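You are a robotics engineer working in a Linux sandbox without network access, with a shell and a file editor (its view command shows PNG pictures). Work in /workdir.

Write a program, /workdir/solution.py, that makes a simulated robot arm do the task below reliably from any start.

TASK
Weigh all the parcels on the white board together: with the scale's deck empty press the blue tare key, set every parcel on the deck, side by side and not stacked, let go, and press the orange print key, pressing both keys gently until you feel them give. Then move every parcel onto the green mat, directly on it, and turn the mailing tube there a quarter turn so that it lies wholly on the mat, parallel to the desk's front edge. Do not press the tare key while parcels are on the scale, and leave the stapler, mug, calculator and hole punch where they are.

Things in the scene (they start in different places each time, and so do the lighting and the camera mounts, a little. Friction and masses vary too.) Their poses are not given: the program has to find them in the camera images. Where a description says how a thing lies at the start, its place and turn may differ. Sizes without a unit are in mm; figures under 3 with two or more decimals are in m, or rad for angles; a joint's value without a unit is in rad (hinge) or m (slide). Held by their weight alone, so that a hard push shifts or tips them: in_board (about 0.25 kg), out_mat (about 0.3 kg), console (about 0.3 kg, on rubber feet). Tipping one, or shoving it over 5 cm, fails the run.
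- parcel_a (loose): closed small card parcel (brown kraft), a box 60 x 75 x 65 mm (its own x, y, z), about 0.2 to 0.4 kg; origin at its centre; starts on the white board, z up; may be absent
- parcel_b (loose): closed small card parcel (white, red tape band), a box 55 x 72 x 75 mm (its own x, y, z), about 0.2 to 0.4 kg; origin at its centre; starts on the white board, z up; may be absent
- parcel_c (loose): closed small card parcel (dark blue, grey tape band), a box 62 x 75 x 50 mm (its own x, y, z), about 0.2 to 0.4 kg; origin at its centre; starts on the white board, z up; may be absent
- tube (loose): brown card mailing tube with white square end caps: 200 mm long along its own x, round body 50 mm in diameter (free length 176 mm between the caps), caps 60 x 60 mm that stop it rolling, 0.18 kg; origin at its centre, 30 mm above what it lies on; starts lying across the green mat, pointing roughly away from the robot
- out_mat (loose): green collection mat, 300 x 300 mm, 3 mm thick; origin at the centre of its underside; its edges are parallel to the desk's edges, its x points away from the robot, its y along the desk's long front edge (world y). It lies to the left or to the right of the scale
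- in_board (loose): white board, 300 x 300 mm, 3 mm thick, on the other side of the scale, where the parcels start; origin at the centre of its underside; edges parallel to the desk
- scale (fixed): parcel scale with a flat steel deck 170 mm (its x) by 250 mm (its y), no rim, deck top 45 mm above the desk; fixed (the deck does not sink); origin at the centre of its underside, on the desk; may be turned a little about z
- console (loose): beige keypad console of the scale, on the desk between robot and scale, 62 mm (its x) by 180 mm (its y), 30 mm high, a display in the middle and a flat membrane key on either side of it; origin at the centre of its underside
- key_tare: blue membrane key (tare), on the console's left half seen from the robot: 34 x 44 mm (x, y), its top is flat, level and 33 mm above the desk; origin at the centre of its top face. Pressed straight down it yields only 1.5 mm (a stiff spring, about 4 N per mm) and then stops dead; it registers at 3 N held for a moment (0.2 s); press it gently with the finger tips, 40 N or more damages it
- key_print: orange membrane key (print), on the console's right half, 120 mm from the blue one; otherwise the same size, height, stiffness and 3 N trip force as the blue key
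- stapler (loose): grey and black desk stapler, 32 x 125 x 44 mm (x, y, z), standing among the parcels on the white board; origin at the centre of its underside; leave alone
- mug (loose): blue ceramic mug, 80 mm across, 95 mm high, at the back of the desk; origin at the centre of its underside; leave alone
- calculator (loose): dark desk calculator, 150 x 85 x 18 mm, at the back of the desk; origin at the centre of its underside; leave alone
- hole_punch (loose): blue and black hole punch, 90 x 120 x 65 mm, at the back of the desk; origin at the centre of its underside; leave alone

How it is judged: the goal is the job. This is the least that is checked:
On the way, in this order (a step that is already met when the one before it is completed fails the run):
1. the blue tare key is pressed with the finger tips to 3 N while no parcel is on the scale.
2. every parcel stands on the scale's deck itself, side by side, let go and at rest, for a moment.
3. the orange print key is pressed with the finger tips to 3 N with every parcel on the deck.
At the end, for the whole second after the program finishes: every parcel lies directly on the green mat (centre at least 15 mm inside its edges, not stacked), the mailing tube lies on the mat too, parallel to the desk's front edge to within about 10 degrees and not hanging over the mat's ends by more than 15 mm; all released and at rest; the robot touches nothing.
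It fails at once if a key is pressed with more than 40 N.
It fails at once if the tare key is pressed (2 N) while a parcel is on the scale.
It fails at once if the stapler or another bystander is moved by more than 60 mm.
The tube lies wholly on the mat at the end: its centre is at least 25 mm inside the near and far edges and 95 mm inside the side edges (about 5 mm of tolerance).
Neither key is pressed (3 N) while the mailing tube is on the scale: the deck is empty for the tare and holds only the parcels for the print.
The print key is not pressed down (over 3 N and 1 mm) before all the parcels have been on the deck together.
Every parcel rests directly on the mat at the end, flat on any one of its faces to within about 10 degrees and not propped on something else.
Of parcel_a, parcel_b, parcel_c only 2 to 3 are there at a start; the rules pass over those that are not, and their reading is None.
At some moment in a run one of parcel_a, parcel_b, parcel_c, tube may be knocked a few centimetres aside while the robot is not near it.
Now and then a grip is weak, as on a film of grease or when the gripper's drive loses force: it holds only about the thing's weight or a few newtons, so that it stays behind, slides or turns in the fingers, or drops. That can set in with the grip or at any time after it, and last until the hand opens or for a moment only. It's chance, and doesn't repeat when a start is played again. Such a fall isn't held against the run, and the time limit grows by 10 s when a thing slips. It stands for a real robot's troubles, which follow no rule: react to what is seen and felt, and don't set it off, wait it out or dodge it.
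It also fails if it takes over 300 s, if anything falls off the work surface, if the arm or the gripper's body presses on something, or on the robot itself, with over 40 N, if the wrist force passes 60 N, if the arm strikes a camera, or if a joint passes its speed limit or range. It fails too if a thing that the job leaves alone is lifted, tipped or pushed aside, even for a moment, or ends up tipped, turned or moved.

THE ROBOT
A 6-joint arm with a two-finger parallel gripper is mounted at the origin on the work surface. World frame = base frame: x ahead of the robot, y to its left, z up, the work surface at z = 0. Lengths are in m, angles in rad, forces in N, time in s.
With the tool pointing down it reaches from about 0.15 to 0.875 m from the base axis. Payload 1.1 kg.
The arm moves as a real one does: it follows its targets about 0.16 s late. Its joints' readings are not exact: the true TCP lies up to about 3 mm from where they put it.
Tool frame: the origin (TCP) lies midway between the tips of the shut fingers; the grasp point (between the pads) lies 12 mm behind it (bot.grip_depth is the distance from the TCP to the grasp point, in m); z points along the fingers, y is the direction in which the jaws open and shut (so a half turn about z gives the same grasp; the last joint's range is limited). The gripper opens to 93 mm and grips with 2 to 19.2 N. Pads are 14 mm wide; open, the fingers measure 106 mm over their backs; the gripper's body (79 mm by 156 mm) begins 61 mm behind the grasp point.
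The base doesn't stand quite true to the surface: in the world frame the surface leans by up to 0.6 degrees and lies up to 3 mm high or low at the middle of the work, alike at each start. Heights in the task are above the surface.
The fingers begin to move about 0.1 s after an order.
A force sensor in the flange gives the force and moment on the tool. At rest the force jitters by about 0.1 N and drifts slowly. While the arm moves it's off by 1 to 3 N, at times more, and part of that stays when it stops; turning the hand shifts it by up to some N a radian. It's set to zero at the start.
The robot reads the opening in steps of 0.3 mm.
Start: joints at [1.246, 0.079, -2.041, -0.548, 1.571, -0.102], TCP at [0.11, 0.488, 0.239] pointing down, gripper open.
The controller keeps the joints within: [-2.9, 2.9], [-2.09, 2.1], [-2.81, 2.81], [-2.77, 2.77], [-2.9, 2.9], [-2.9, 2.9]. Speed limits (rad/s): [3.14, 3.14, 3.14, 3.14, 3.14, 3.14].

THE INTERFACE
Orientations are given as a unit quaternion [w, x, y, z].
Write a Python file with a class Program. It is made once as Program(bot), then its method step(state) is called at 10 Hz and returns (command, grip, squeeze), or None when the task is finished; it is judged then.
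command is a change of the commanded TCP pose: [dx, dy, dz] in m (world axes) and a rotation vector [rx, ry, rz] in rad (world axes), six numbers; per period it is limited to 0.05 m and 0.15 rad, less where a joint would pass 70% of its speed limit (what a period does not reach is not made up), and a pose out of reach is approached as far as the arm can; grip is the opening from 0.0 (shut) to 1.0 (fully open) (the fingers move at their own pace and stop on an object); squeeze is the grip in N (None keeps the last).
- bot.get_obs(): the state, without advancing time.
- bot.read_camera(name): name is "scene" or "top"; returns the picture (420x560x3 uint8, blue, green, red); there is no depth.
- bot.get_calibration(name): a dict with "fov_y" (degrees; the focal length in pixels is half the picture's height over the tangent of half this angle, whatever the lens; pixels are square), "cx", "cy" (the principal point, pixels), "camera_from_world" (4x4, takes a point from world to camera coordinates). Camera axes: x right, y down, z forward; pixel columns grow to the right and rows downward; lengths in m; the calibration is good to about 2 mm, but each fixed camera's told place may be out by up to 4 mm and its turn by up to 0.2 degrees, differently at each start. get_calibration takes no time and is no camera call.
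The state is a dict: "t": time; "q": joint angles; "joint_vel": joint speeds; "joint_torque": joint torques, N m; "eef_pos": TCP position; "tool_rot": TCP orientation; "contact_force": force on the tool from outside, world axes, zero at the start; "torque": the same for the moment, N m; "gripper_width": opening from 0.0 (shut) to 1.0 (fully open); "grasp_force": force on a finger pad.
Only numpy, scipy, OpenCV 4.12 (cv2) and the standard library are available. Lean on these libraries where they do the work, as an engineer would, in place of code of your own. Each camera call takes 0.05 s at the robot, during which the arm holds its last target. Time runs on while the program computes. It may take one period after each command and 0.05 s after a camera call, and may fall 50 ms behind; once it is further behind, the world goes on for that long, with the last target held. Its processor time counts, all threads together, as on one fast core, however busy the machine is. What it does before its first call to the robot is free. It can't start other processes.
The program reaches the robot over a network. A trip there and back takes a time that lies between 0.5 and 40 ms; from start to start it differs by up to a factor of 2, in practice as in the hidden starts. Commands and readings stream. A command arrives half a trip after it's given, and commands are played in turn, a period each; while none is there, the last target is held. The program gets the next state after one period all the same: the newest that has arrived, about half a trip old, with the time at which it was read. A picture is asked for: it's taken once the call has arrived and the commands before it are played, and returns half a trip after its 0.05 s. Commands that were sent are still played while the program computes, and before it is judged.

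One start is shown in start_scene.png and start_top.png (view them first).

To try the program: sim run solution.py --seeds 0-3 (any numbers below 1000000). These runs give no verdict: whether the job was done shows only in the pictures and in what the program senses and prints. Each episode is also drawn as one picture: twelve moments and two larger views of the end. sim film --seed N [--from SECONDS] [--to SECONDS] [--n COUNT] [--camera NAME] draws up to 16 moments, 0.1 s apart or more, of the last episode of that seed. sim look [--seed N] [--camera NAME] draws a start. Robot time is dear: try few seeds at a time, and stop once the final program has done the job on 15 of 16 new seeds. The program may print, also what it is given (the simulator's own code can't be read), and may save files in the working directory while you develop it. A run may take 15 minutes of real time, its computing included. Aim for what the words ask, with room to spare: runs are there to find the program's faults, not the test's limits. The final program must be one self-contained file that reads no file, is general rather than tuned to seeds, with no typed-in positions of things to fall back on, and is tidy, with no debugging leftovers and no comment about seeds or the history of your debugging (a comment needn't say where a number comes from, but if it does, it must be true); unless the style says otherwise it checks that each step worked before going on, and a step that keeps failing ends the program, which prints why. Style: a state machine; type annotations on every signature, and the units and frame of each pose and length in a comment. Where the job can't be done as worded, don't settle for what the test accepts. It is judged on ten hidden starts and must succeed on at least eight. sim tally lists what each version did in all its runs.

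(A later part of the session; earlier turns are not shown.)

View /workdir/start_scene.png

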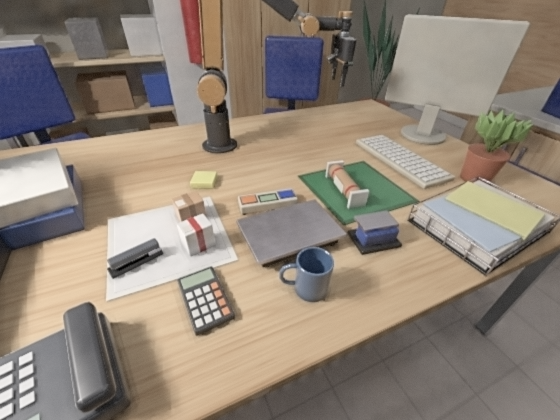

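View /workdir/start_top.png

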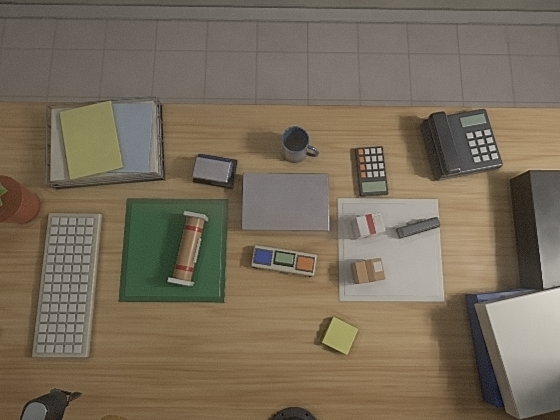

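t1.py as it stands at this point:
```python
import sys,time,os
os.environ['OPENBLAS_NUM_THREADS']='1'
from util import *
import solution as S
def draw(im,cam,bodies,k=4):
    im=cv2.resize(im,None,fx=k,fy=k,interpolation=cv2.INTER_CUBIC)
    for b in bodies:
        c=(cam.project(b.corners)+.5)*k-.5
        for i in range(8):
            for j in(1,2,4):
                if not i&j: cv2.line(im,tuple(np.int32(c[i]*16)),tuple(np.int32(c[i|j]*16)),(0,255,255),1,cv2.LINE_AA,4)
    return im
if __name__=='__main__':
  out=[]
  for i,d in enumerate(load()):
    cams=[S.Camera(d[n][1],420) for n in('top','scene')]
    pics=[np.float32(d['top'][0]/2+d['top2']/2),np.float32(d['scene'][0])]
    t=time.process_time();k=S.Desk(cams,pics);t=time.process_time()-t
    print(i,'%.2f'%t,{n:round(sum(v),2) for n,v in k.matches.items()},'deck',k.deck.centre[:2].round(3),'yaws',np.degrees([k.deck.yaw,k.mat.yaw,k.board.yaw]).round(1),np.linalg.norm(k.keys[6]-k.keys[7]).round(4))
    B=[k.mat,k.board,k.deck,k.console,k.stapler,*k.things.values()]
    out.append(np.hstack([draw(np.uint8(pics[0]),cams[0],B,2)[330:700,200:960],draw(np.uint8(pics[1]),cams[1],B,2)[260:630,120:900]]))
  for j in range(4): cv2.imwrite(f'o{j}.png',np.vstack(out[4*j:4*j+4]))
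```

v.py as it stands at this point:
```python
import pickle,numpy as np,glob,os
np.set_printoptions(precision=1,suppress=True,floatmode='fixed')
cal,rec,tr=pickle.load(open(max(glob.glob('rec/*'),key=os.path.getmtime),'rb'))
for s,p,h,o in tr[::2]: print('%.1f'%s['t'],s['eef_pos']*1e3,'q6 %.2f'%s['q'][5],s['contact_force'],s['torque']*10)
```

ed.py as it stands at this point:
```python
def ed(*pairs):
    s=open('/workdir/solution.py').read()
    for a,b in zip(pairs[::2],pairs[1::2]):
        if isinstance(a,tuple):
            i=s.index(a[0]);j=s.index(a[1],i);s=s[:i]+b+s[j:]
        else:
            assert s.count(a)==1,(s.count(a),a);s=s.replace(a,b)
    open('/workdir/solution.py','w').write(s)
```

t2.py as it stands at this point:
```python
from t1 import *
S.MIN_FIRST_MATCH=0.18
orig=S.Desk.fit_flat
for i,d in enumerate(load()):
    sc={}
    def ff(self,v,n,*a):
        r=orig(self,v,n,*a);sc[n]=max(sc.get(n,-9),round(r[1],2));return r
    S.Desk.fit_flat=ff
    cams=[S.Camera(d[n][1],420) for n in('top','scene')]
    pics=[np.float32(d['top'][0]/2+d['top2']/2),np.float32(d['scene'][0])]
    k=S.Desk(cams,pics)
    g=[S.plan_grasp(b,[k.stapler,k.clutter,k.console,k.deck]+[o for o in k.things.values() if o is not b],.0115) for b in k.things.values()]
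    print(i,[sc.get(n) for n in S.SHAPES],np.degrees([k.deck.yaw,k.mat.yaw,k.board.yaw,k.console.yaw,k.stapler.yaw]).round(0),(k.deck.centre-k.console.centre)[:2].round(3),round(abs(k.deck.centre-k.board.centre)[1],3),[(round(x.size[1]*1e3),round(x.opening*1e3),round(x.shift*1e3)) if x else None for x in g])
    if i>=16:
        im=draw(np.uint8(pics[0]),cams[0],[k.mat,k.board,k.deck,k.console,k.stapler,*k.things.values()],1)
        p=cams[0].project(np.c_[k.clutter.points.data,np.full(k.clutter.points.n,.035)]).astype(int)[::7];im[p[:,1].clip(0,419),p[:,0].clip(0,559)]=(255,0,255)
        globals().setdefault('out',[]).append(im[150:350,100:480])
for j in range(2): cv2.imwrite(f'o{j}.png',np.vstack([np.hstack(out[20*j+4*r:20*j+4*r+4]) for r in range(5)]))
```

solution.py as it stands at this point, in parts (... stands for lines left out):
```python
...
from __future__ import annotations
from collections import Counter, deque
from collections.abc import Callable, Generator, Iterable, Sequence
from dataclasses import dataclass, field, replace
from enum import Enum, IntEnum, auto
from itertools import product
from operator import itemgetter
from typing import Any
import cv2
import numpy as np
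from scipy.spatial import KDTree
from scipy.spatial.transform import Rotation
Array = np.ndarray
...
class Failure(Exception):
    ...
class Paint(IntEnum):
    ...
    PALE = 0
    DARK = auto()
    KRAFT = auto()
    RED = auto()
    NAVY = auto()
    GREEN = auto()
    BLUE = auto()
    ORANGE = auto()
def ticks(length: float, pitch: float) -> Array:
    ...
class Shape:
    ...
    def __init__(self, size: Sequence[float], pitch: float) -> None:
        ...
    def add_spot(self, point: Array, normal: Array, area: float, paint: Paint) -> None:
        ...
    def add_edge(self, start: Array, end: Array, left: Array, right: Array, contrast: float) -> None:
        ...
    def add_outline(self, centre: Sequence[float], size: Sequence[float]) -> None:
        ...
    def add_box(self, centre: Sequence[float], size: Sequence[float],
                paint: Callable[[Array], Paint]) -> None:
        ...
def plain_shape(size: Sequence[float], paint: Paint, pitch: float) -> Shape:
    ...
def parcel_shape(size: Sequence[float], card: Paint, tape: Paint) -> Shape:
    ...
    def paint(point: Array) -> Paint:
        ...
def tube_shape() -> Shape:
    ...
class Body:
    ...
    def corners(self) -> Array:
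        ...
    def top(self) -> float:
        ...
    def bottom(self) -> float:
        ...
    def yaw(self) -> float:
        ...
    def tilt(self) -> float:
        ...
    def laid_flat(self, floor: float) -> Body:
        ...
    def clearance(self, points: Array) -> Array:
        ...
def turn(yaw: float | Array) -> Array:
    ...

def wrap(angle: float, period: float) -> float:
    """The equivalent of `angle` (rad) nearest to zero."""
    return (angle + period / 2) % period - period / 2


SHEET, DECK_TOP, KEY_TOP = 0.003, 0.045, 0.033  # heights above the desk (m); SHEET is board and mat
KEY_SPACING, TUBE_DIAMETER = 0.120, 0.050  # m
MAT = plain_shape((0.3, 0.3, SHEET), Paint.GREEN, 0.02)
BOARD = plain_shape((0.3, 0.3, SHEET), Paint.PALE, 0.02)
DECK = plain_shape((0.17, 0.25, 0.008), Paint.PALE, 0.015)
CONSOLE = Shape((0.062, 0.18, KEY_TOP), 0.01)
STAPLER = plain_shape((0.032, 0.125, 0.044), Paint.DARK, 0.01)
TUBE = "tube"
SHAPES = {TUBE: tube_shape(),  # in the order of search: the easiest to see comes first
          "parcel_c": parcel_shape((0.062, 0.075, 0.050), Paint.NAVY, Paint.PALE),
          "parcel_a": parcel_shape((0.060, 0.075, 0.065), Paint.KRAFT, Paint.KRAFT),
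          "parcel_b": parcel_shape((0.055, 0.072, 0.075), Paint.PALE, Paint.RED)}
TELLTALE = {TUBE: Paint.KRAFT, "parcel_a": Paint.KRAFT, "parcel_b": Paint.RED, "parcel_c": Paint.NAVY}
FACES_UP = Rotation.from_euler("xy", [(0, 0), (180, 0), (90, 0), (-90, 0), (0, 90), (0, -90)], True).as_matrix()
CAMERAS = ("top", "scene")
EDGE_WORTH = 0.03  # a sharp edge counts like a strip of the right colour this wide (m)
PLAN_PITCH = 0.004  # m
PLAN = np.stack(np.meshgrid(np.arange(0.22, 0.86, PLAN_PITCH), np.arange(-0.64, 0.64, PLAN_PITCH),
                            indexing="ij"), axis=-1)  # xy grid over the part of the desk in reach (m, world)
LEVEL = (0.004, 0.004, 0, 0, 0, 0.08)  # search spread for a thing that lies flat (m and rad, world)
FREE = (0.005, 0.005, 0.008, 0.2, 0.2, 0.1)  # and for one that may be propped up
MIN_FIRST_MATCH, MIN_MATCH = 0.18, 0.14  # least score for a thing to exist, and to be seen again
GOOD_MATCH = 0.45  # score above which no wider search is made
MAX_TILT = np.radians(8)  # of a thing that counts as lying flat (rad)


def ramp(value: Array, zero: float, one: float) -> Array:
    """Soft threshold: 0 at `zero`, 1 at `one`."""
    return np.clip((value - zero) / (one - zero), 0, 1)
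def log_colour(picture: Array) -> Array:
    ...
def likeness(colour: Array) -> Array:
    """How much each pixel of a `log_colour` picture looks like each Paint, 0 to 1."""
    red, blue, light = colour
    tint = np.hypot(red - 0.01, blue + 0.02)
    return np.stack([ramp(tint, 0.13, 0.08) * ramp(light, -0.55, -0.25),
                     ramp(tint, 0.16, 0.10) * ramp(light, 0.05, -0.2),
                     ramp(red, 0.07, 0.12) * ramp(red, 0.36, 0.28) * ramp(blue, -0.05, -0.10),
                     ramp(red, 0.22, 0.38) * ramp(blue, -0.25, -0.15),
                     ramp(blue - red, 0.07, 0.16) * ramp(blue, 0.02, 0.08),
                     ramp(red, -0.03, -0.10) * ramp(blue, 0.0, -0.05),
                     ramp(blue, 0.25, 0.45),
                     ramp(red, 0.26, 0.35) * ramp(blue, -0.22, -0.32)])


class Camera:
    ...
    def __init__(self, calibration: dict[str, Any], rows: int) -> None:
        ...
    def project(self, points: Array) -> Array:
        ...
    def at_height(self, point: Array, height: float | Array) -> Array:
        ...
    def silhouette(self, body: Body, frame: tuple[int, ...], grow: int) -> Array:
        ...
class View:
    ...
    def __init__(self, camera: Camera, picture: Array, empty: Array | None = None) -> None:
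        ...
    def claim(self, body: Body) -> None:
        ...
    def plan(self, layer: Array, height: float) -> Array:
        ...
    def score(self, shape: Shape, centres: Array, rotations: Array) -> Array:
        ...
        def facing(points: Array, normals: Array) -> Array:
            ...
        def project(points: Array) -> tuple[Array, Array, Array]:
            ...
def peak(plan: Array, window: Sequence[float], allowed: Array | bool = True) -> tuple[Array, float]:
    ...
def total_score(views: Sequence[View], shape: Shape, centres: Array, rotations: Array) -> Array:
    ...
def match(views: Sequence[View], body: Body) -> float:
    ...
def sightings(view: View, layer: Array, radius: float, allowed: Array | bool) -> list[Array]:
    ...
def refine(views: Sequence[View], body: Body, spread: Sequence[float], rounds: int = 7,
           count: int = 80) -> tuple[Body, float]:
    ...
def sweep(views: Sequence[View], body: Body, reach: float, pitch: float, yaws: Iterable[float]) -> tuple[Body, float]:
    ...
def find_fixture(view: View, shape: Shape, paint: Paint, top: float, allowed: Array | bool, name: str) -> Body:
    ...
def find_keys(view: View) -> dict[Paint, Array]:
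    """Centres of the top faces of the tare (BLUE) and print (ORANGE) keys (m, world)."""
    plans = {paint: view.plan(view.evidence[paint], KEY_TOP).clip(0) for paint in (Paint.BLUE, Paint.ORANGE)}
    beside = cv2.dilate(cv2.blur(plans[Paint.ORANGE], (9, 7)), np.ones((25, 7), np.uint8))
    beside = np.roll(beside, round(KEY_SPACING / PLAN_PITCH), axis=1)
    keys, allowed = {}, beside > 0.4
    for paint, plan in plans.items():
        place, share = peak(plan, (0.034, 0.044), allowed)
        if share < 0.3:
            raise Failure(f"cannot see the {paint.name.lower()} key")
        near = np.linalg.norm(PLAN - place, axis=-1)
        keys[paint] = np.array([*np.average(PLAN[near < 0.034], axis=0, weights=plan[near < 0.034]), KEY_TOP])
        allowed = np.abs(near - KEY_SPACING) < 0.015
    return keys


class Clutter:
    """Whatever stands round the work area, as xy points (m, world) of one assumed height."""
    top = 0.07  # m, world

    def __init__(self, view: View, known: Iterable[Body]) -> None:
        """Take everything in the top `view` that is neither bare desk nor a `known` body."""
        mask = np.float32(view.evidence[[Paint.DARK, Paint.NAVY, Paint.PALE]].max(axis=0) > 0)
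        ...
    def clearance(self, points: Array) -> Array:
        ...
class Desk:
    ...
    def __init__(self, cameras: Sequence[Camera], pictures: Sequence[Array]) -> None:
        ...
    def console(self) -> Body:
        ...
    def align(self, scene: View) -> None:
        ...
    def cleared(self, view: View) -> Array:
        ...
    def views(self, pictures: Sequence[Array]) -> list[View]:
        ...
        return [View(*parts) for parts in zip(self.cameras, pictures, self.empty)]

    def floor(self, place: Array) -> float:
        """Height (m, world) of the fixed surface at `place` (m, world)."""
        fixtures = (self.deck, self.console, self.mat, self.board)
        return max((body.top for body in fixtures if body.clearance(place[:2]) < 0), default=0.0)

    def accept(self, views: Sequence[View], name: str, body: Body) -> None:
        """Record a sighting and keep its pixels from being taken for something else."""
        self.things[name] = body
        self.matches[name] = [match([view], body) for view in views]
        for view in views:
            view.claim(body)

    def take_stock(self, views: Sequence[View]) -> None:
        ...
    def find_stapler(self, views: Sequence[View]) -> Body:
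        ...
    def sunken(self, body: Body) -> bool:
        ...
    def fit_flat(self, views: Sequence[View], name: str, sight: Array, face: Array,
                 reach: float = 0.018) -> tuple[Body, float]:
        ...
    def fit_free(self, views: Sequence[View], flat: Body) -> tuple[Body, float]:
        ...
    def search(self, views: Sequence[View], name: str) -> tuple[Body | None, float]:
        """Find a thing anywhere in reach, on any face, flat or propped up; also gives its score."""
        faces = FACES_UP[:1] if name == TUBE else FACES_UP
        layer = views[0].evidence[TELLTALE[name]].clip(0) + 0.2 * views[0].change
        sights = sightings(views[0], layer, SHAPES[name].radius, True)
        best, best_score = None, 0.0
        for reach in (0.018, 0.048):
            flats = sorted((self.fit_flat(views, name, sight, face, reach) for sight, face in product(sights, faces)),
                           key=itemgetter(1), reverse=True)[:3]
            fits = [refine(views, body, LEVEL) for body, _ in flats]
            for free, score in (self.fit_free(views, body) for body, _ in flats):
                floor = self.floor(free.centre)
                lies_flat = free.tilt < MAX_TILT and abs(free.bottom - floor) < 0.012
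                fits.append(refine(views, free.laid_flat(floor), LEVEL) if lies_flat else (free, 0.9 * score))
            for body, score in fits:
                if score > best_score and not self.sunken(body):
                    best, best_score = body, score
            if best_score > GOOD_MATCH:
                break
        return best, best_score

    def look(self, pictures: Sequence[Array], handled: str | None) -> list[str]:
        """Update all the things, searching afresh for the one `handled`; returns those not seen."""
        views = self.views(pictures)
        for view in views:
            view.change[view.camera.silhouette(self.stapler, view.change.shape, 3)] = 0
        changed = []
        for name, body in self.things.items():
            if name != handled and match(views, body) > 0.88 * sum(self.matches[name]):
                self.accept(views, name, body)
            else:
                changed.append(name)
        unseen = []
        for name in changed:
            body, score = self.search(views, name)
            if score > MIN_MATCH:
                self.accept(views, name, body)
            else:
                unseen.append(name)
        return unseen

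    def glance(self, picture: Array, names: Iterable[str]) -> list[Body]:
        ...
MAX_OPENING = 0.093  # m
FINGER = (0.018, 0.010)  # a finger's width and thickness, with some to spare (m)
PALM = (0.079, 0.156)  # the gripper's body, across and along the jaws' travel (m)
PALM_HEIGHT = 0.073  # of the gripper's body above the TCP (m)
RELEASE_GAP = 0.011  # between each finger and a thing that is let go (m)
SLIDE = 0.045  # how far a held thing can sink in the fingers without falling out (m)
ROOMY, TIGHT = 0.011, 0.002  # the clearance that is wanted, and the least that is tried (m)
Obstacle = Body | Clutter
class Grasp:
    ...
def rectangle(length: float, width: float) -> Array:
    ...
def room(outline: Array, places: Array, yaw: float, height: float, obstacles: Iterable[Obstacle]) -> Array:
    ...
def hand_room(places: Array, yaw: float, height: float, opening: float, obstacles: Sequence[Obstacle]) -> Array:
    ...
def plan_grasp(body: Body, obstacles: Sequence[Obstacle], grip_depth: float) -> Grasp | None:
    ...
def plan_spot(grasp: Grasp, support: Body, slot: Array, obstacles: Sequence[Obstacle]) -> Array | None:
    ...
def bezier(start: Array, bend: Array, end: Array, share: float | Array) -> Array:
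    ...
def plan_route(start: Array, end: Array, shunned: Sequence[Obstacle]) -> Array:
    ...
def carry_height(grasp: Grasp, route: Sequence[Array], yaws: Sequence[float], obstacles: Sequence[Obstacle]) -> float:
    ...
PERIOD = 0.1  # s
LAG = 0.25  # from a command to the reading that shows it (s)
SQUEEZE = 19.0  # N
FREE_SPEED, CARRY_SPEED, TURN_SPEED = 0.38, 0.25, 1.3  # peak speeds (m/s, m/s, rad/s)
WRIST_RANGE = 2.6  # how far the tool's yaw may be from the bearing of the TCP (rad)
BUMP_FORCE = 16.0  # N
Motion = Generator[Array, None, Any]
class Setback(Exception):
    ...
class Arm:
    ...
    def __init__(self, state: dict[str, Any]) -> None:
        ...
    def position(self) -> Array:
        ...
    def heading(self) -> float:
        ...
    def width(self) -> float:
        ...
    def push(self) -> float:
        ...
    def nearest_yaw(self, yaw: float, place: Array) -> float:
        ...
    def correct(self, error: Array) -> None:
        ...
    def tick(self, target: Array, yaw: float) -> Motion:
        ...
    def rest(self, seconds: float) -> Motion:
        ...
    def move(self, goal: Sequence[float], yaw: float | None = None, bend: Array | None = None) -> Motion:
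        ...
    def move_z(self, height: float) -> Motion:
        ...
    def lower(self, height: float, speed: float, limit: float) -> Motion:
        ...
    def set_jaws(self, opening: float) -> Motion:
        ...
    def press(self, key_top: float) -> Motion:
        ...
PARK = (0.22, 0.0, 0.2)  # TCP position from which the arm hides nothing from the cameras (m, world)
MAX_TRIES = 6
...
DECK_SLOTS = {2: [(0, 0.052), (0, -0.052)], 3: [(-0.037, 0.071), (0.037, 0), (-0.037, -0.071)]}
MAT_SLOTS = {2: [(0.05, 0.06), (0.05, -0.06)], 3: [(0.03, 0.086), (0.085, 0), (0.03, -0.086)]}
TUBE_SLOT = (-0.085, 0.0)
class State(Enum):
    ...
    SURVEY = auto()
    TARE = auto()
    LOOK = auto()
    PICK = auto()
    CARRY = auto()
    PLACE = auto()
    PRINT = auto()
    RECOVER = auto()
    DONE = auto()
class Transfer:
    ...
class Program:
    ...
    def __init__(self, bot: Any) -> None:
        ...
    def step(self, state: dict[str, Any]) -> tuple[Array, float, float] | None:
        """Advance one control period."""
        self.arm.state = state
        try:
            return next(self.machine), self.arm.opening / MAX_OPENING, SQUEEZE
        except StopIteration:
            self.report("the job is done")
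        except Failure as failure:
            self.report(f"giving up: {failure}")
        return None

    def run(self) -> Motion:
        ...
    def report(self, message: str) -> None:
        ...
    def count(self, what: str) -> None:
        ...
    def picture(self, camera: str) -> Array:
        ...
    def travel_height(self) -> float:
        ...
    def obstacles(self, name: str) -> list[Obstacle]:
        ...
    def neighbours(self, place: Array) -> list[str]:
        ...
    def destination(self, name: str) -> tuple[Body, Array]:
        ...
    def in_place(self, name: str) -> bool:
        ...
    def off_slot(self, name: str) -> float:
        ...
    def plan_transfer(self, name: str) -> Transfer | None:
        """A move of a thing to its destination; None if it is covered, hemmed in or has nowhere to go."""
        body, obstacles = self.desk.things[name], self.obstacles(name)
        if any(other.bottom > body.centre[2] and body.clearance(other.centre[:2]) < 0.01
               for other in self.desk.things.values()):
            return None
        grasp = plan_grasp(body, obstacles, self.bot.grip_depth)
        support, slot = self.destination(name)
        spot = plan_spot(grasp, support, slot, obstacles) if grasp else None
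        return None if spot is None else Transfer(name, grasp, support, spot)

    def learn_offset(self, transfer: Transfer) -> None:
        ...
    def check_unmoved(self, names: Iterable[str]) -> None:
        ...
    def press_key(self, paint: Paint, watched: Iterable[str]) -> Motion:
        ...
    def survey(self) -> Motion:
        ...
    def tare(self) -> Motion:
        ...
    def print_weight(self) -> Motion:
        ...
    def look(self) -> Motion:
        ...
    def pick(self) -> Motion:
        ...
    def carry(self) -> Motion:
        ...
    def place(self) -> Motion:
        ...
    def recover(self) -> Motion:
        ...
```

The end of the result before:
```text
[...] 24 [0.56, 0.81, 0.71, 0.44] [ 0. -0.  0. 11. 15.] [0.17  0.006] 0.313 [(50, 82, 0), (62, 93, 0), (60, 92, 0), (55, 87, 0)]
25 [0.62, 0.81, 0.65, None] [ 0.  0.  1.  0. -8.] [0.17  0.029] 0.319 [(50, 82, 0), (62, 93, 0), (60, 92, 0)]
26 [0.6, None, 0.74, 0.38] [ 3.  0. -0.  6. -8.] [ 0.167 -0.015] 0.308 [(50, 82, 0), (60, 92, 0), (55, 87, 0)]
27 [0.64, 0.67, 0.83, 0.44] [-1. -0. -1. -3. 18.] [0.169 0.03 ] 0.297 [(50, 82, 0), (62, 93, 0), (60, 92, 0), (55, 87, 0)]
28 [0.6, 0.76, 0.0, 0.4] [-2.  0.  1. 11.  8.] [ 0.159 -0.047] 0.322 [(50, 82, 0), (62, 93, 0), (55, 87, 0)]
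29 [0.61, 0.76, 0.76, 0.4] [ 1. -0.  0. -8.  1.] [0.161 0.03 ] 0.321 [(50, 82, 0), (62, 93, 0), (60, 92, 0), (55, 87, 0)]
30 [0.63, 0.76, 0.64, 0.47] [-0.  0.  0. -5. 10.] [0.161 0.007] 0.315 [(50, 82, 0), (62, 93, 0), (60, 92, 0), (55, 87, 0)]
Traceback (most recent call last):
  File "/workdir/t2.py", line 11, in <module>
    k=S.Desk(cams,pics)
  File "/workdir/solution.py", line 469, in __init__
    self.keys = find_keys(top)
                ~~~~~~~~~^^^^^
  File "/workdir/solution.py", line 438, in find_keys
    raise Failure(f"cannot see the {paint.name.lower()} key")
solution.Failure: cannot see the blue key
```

```bash
cd /workdir; cat > v.py <<'E'
from t1 import *
D=load();o=[]
for i,d in enumerate(D):
    cam=S.Camera(d['top'][1],420);p=np.float32(d['top'][0]/2+d['top2']/2);v=S.View(cam,p)
    try: k=S.find_keys(v);print(i,*[(v.colour[:,int(q[1]+.5),int(q[0]+.5)].round(2)) for q in cam.project(np.array(list(k.values())))])
    except S.Failure as e: print(i,e);o.append(np.hstack([cv2.resize(d['top'][0][150:350,130:430],None,fx=3,fy=3),cv2.resize(d['scene'][0][120:320,130:430],None,fx=3,fy=3)]))
cv2.imwrite('a.png',np.vstack(o))
E
python3 v.py
```

View /workdir/a.png

```text
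0 [-0.23  0.57 -0.36] [ 0.4  -0.43  0.01]
1 [-0.21  0.57 -0.44] [ 0.42 -0.44 -0.09]
2 [-0.23  0.6  -0.45] [ 0.43 -0.45 -0.09]
3 [-0.22  0.57 -0.46] [ 0.41 -0.42 -0.06]
4 [-0.25  0.59 -0.37] [ 0.41 -0.46  0.  ]
5 [-0.21  0.57 -0.4 ] [ 0.42 -0.42 -0.06]
6 [-0.12  0.49 -0.25] [ 0.38 -0.37  0.04]
7 [-0.22  0.59 -0.43] [ 0.42 -0.43 -0.06]
8 [-0.23  0.58 -0.34] [ 0.41 -0.43  0.05]
9 [-0.24  0.59 -0.4 ] [ 0.42 -0.44  0.01]
10 [-0.14  0.51 -0.41] [ 0.4  -0.39 -0.08]
11 [-0.23  0.59 -0.27] [ 0.41 -0.44  0.1 ]
12 [-0.15  0.52 -0.27] [ 0.38 -0.38  0.06]
13 [-0.22  0.57 -0.44] [ 0.43 -0.47 -0.07]
14 [-0.23  0.61 -0.4 ] [ 0.41 -0.42 -0.01]
15 [-0.11  0.45 -0.23] [ 0.38 -0.38  0.04]
16 [-0.12  0.48 -0.27] [ 0.4  -0.39  0.02]
17 [-0.21  0.56 -0.45] [ 0.43 -0.45 -0.08]
18 [-0.21  0.58 -0.45] [ 0.43 -0.44 -0.11]
19 [-0.1   0.47 -0.27] [ 0.4  -0.4  -0.01]
20 [-0.21  0.59 -0.4 ] [ 0.42 -0.42 -0.04]
21 [-0.2   0.55 -0.48] [ 0.41 -0.43 -0.15]
22 [-0.2   0.55 -0.41] [ 0.41 -0.42 -0.06]
23 [-0.22  0.57 -0.31] [ 0.39 -0.4   0.04]
24 [-0.22  0.58 -0.38] [ 0.4  -0.39 -0.02]
25 [-0.21  0.57 -0.31] [ 0.4  -0.4   0.05]
26 [-0.2   0.58 -0.41] [ 0.42 -0.4  -0.06]
27 [-0.21  0.56 -0.4 ] [ 0.42 -0.45 -0.02]
28 [-0.21  0.58 -0.39] [ 0.43 -0.45 -0.04]
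29 [-0.22  0.56 -0.38] [ 0.42 -0.46 -0.07]
30 [-0.16  0.53 -0.33] [ 0.4  -0.41 -0.03]
31 cannot see the blue key
32 [-0.13  0.51 -0.28] [ 0.4  -0.38  0.03]
33 [-0.22  0.57 -0.38] [ 0.42 -0.45 -0.02]
34 [-0.22  0.58 -0.38] [ 0.43 -0.45 -0.03]
35 [-0.23  0.58 -0.49] [ 0.4  -0.43 -0.1 ]
36 [-0.13  0.5  -0.41] [ 0.41 -0.43 -0.11]
37 [-0.22  0.58 -0.51] [ 0.42 -0.42 -0.1 ]
38 [-0.11  0.46 -0.26] [ 0.37 -0.36  0.02]
39 [-0.19  0.55 -0.26] [ 0.41 -0.41  0.08]
40 [-0.23  0.59 -0.44] [ 0.41 -0.42 -0.04]
41 [-0.11  0.48 -0.35] [ 0.39 -0.4  -0.03]
42 [-0.19  0.56 -0.26] [ 0.43 -0.43  0.03]
43 [-0.13  0.51 -0.28] [ 0.4  -0.39  0.05]
44 [-0.18  0.55 -0.41] [ 0.42 -0.43 -0.08]
45 [-0.24  0.6  -0.47] [ 0.42 -0.46 -0.1 ]
46 [-0.2   0.55 -0.39] [ 0.41 -0.43 -0.07]
47 [-0.21  0.58 -0.4 ] [ 0.43 -0.44 -0.01]
48 [-0.18  0.54 -0.36] [ 0.42 -0.41 -0.02]
49 [-0.25  0.59 -0.47] [ 0.42 -0.46 -0.11]
50 [-0.16  0.56 -0.41] [ 0.42 -0.44 -0.07]
51 [-0.14  0.55 -0.26] [ 0.41 -0.4   0.07]
52 cannot see the blue key
53 [-0.12  0.48 -0.35] [ 0.39 -0.37 -0.07]
54 [-0.22  0.56 -0.36] [ 0.41 -0.43 -0.02]
55 [-0.18  0.54 -0.43] [ 0.42 -0.46 -0.1 ]
```

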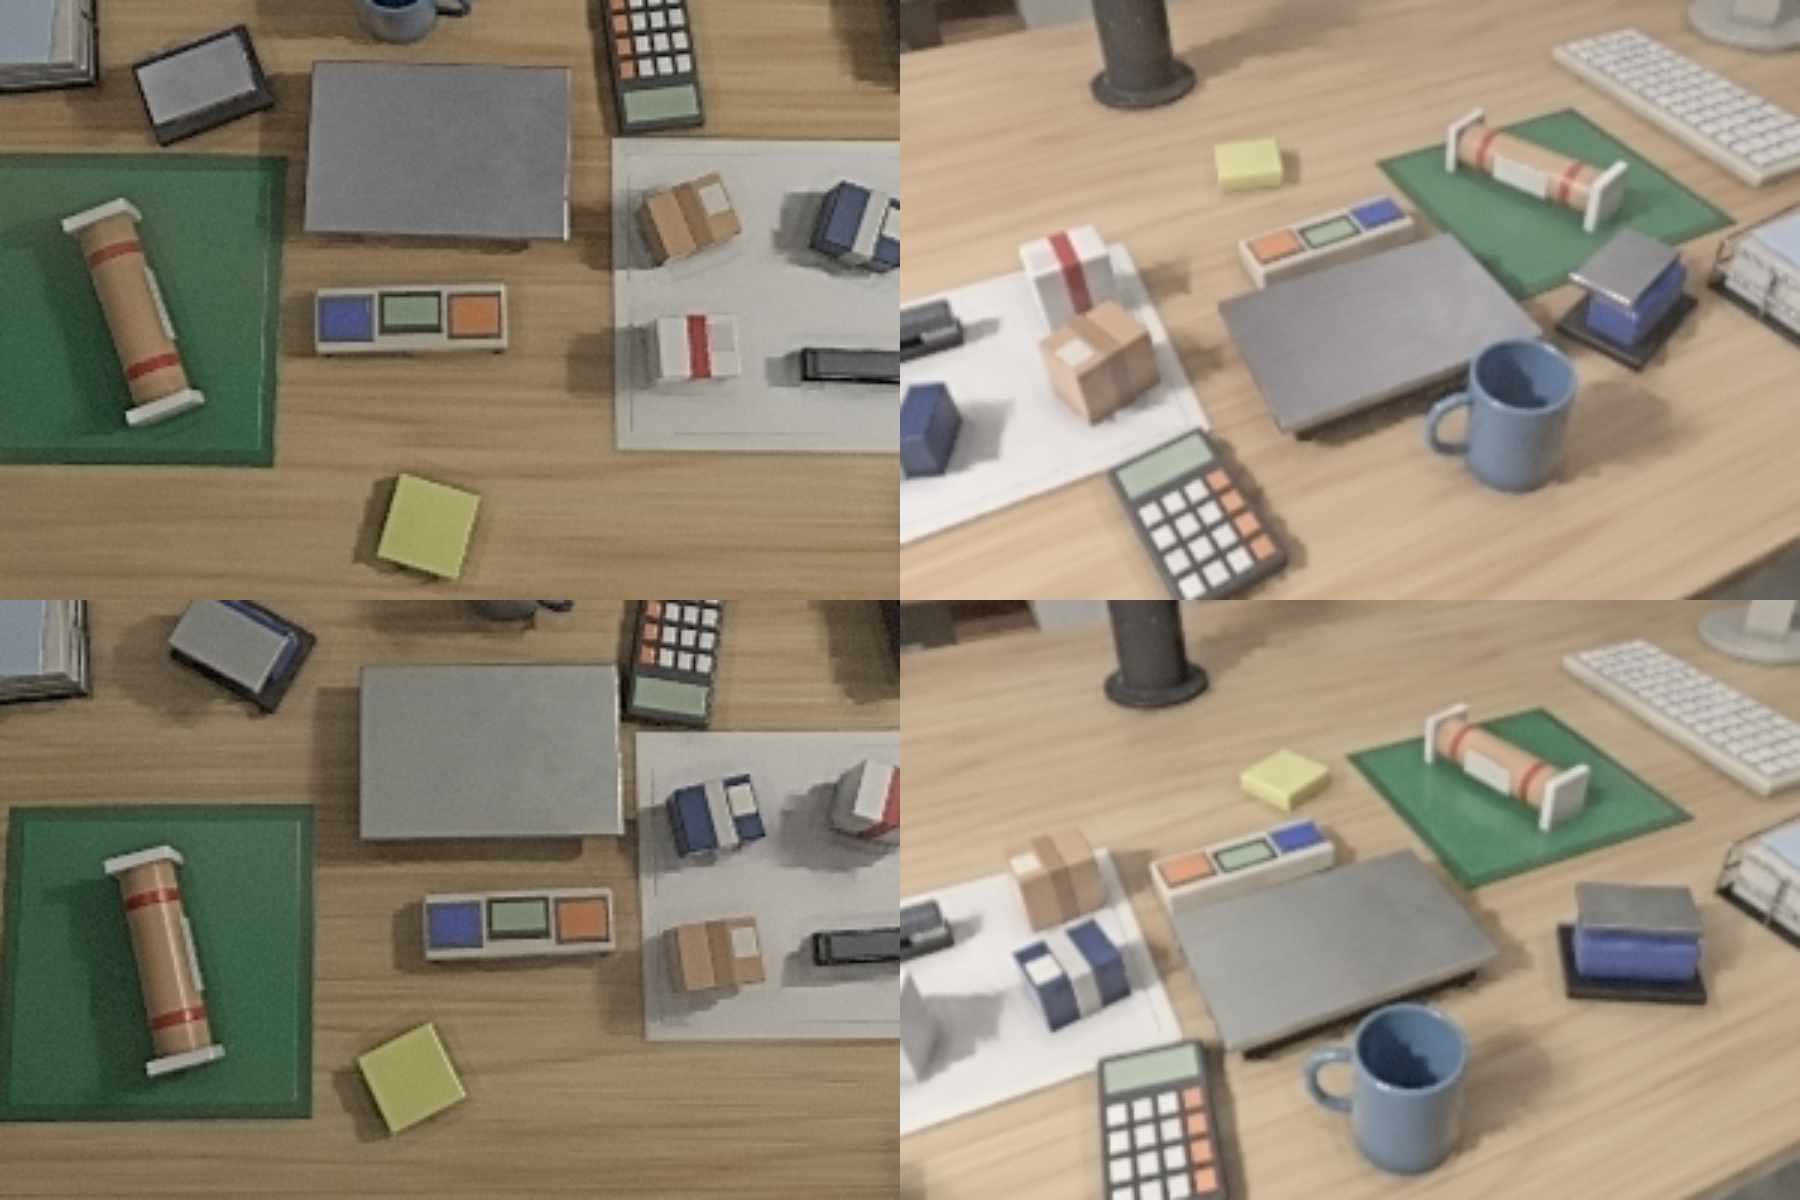

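```bash
cd /workdir; python3 - <<'E'
from ed import ed
ed('''                     ramp(blue, 0.25, 0.45),
                     ramp(red, 0.26, 0.35) * ramp(blue, -0.22, -0.32)])''','''                     ramp(blue, 0.15, 0.45),
                     ramp(red, 0.21, 0.34) * ramp(blue, -0.15, -0.28)])''',
('    plans = {paint: view.plan','class Clutter'),'''    like = likeness(view.colour)
    plans = {paint: view.plan(like[paint], KEY_TOP) for paint in (Paint.BLUE, Paint.ORANGE)}
    orange_near = cv2.dilate(cv2.blur(plans[Paint.ORANGE], (9, 7)), np.ones((21, 5), np.uint8))
    pairs = plans[Paint.BLUE] * np.roll(orange_near, round(KEY_SPACING / PLAN_PITCH), axis=1)
    tare, share = peak(pairs, KEY_SIZE)
    if share < 0.08:
        raise Failure("cannot see the keys")
    beside = (np.abs(np.linalg.norm(PLAN - tare, axis=-1) - KEY_SPACING) < 0.015) & (PLAN[..., 1] < tare[1] - 0.09)
    keys = {}
    for paint, place in ((Paint.BLUE, tare), (Paint.ORANGE, peak(plans[Paint.ORANGE], KEY_SIZE, beside)[0])):
        near = np.linalg.norm(PLAN - place, axis=-1) < 0.036
        weights = ramp(plans[paint][near] / plans[paint][near].max(), 0.4, 0.7)
        keys[paint] = np.array([*np.average(PLAN[near], axis=0, weights=weights), KEY_TOP])
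    return keys


''',
'KEY_SPACING, TUBE_DIAMETER = 0.120, 0.050  # m','KEY_SIZE, KEY_SPACING, TUBE_DIAMETER = (0.034, 0.044), 0.120, 0.050  # m',
'sights = sightings(views[0], layer, SHAPES[name].radius, True)','sights = sightings(views[0], layer, SHAPES[name].radius, np.linalg.norm(PLAN, axis=-1) > ARM_ZONE)',
'''GOOD_MATCH =''','''ARM_ZONE = 0.32  # radius round the base in which the top camera may see the parked arm (m)
GOOD_MATCH =''',
'''            fits = [refine(views, body, LEVEL) for body, _ in flats]
''','''            fits = [refine(views, body, LEVEL) for body in (self.things[name], *(body for body, _ in flats))]
''',
('''        changed = []
        for name, body in self.things.items():''','''            body, score = self.search(views, name)'''),'''        changed = [handled] if handled else []
        for name, body in self.things.items():
            if name != handled and match(views, body) > 0.88 * sum(self.matches[name]):
                self.accept(views, name, body)
            elif name != handled:
                changed.append(name)
        unseen = []
        for name in changed:
            if name != handled and handled not in unseen and self.covered(name):
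                continue
''',
'''    def accept(self''','''    def covered(self, name: str) -> bool:
        """Whether another thing lies on top of the named one."""
        body = self.things[name]
        return any(other.bottom > body.centre[2] and body.clearance(other.centre[:2]) < 0.01
                   for other in self.things.values())

    def accept(self''',
('''        if any(other.bottom > body.centre[2] and body.clearance(other.centre[:2]) < 0.01
               for other in self.desk''','''            return None
        grasp ='''),'''        if self.desk.covered(name):
''')
E
python3 t2.py | cut -c1-95 | tail -42; cat > v.py <<'E'
from t1 import *
D=load();r=[]
for i,d in enumerate(D):
    cam=S.Camera(d['top'][1],420);v=S.View(cam,np.float32(d['top'][0]/2+d['top2']/2));k=S.find_keys(v)
    like=S.likeness(v.colour);b,o=[v.plan(like[p],.033) for p in(6,7)]
    pr=b*np.roll(cv2.dilate(cv2.blur(o,(9,7)),np.ones((21,5),np.uint8)),30,axis=1)
    p,s=S.peak(pr,S.KEY_SIZE);r.append((s,S.peak(pr,S.KEY_SIZE,np.linalg.norm(S.PLAN-p,axis=-1)>.06)[1],np.linalg.norm(k[6]-k[7])))
print(np.min(r,0),np.max(r,0))
d=D[18];cv2.imwrite('a.png',np.hstack([cv2.resize(d[n][0][120:340,60:460],None,fx=2,fy=2) for n in('top','scene')]))
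E
python3 v.py
```

View /workdir/o0.png

View /workdir/o1.png

View /workdir/a.png

```text
14 [0.56, 0.61, 0.65, 0.45] [-0.  0. -0. 10. -6.] [0.156 0.049] 0.31 [(50, 82, 0), (62, 93, 0),
15 [0.54, 0.63, 0.67, 0.5] [  2.  -0.   0. -11. -11.] [ 0.16  -0.005] 0.315 [(50, 82, 0), (62, 
16 [0.59, 0.7, 0.65, 0.39] [-2.  0. -0. 10.  2.] [ 0.168 -0.014] 0.301 [(50, 82, 0), (62, 93, 0
17 [0.56, 0.7, 0.67, 0.46] [ -3.  -0.  -0.   1. -11.] [ 0.157 -0.029] 0.316 [(50, 82, 0), (62, 
18 [0.67, 0.34, 0.78, 0.3] [ -1.   0.  -0.  -1. -18.] [0.168 0.005] 0.32 [(50, 82, 0), (62, 93,
19 [0.61, 0.62, 0.65, 0.36] [ 3. -0.  0.  2.  6.] [ 0.172 -0.007] 0.306 [(50, 82, 0), (62, 93, 
20 [0.6, 0.75, -0.01, 0.37] [-2.  0.  0. -7. 17.] [ 0.163 -0.02 ] 0.31 [(50, 82, 0), (62, 93, 0
21 [0.67, 0.81, 0.68, 0.41] [-1. -0. -0. -7.  7.] [0.159 0.032] 0.306 [(50, 82, 0), (62, 93, 0)
22 [0.57, 0.74, 0.68, 0.34] [ 0. -0. -0. -4. -5.] [0.163 0.029] 0.315 [(50, 82, 0), (62, 93, 0)
23 [0.57, None, 0.75, 0.37] [ 1. -0. -0. -5. -4.] [ 0.165 -0.046] 0.303 [(50, 82, 0), (60, 92, 
24 [0.56, 0.81, 0.71, 0.44] [ 0. -0.  0. 12. 15.] [0.17  0.006] 0.313 [(50, 82, 0), (62, 93, 0)
25 [0.62, 0.81, 0.65, None] [ 0.  0.  1.  0. -8.] [0.17  0.029] 0.319 [(50, 82, 0), (62, 93, 0)
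26 [0.6, None, 0.74, 0.38] [ 3.  0. -0.  6. -8.] [ 0.167 -0.014] 0.308 [(50, 82, 0), (60, 92, 0
27 [0.64, 0.67, 0.83, 0.44] [-1. -0. -1. -3. 18.] [0.169 0.03 ] 0.297 [(50, 82, 0), (62, 93, 0)
28 [0.6, 0.76, 0.0, 0.4] [-2.  0.  1. 11.  8.] [ 0.159 -0.048] 0.322 [(50, 82, 0), (62, 93, 0),
29 [0.61, 0.76, 0.76, 0.4] [ 1. -0.  0. -8.  1.] [0.161 0.03 ] 0.321 [(50, 82, 0), (62, 93, 0),
30 [0.63, 0.76, 0.64, 0.47] [-0.  0.  0. -5. 10.] [0.161 0.007] 0.315 [(50, 82, 0), (62, 93, 0)
31 [0.61, 0.76, 0.75, 0.3] [-1. -0. -0.  2. -2.] [ 0.161 -0.025] 0.318 [(50, 82, 0), (62, 93, 0
32 [0.53, None, 0.65, 0.37] [ -2.  -0.  -0. -10.  19.] [ 0.162 -0.011] 0.304 [(50, 82, 0), (60,
33 [0.61, 0.58, 0.72, 0.43] [ 2. -0.  0.  9. -3.] [0.166 0.036] 0.31 [(50, 82, 0), (62, 93, 0),
34 [0.58, 0.72, 0.64, 0.47] [-3. -0.  0. -1. -8.] [ 0.167 -0.019] 0.319 [(50, 82, 0), (62, 93, 
35 [0.59, 0.76, None, 0.37] [ -1.   0.   0.   2. -16.] [0.156 0.03 ] 0.314 [(50, 82, 0), (62, 9
36 [0.61, 0.72, 0.64, 0.49] [ 1. -0. -0.  7.  6.] [ 0.161 -0.048] 0.312 [(50, 82, 0), (62, 93, 
37 [0.59, None, 0.79, 0.34] [ -3.  -0.   0.   1. -17.] [0.164 0.025] 0.319 [(50, 82, 0), (60, 9
38 [0.54, 0.7, 0.62, None] [-3. -0. -0.  8. 16.] [ 0.159 -0.004] 0.294 [(50, 82, 0), (62, 93, 0
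39 [0.62, 0.77, 0.82, 0.37] [ 1. -0.  0.  6. 20.] [ 0.164 -0.022] 0.322 [(50, 82, 0), (62, 93, 
40 [0.58, 0.75, 0.68, 0.37] [-0.  0. -0.  7. -6.] [ 0.154 -0.033] 0.326 [(50, 82, 0), (62, 93, 
41 [0.54, 0.72, 0.65, 0.45] [ 1.  0.  0. -5. 18.] [0.169 0.02 ] 0.313 [(50, 82, 0), (62, 93, 0)
42 [0.65, 0.66, 0.76, None] [ -2.  -0.  -0. -10.  16.] [0.168 0.025] 0.314 [(50, 82, 0), (62, 9
43 [0.53, 0.6, 0.71, 0.36] [  2.  -0.   0.  -7. -16.] [0.156 0.052] 0.301 [(50, 82, 0), (62, 93
44 [0.66, 0.7, 0.61, 0.36] [ 3.  0.  0. -9. 20.] [ 0.171 -0.028] 0.311 [(50, 82, 0), (62, 93, 0
45 [0.69, 0.74, 0.8, 0.43] [ -2.   0.   0. -10.  22.] [0.157 0.011] 0.328 [(50, 82, 0), (62, 93
46 [0.6, 0.67, 0.71, None] [  0.   0.  -0.  -1. -12.] [0.16  0.034] 0.32 [(50, 82, 0), (62, 93,
47 [0.58, 0.73, 0.65, None] [  1.   0.  -0.   2. -18.] [ 0.165 -0.018] 0.309 [(50, 82, 0), (62,
48 [0.64, 0.41, 0.78, 0.44] [  2.   0.  -0.  -7. -17.] [ 0.164 -0.011] 0.301 [(50, 82, 0), (62,
49 [0.57, None, 0.8, 0.39] [ 3. -0. -1. -8.  9.] [0.158 0.016] 0.307 [(50, 82, 0), (60, 92, 0),
50 [0.63, 0.68, 0.59, 0.39] [ 1. -0.  0. -8. 14.] [0.171 0.003] 0.312 [(50, 82, 0), (62, 93, 0)
51 [0.57, 0.64, 0.62, 0.47] [-0. -0. -0. -6. 17.] [0.166 0.043] 0.297 [(50, 82, 0), (62, 93, 0)
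52 [0.63, 0.74, 0.65, 0.49] [ 1.  0. -0.  2.  4.] [0.165 0.025] 0.295 [(50, 82, 0), (62, 93, 0)
53 [0.64, 0.65, 0.71, 0.43] [-0.  0.  0.  1. -8.] [0.164 0.017] 0.292 [(50, 82, 0), (62, 93, 0)
54 [0.61, 0.73, 0.68, 0.38] [  2.  -0.   0.  -7. -16.] [ 0.16  -0.036] 0.314 [(50, 82, 0), (62,
55 [0.69, 0.73, 0.85, None] [-3. -0.  0. -8.  9.] [0.165 0.041] 0.309 [(50, 82, 0), (62, 93, 0)
[3.94584209e-01 2.96376558e-04 1.18812549e-01] [0.67668295 0.16877559 0.1215981 ]
```

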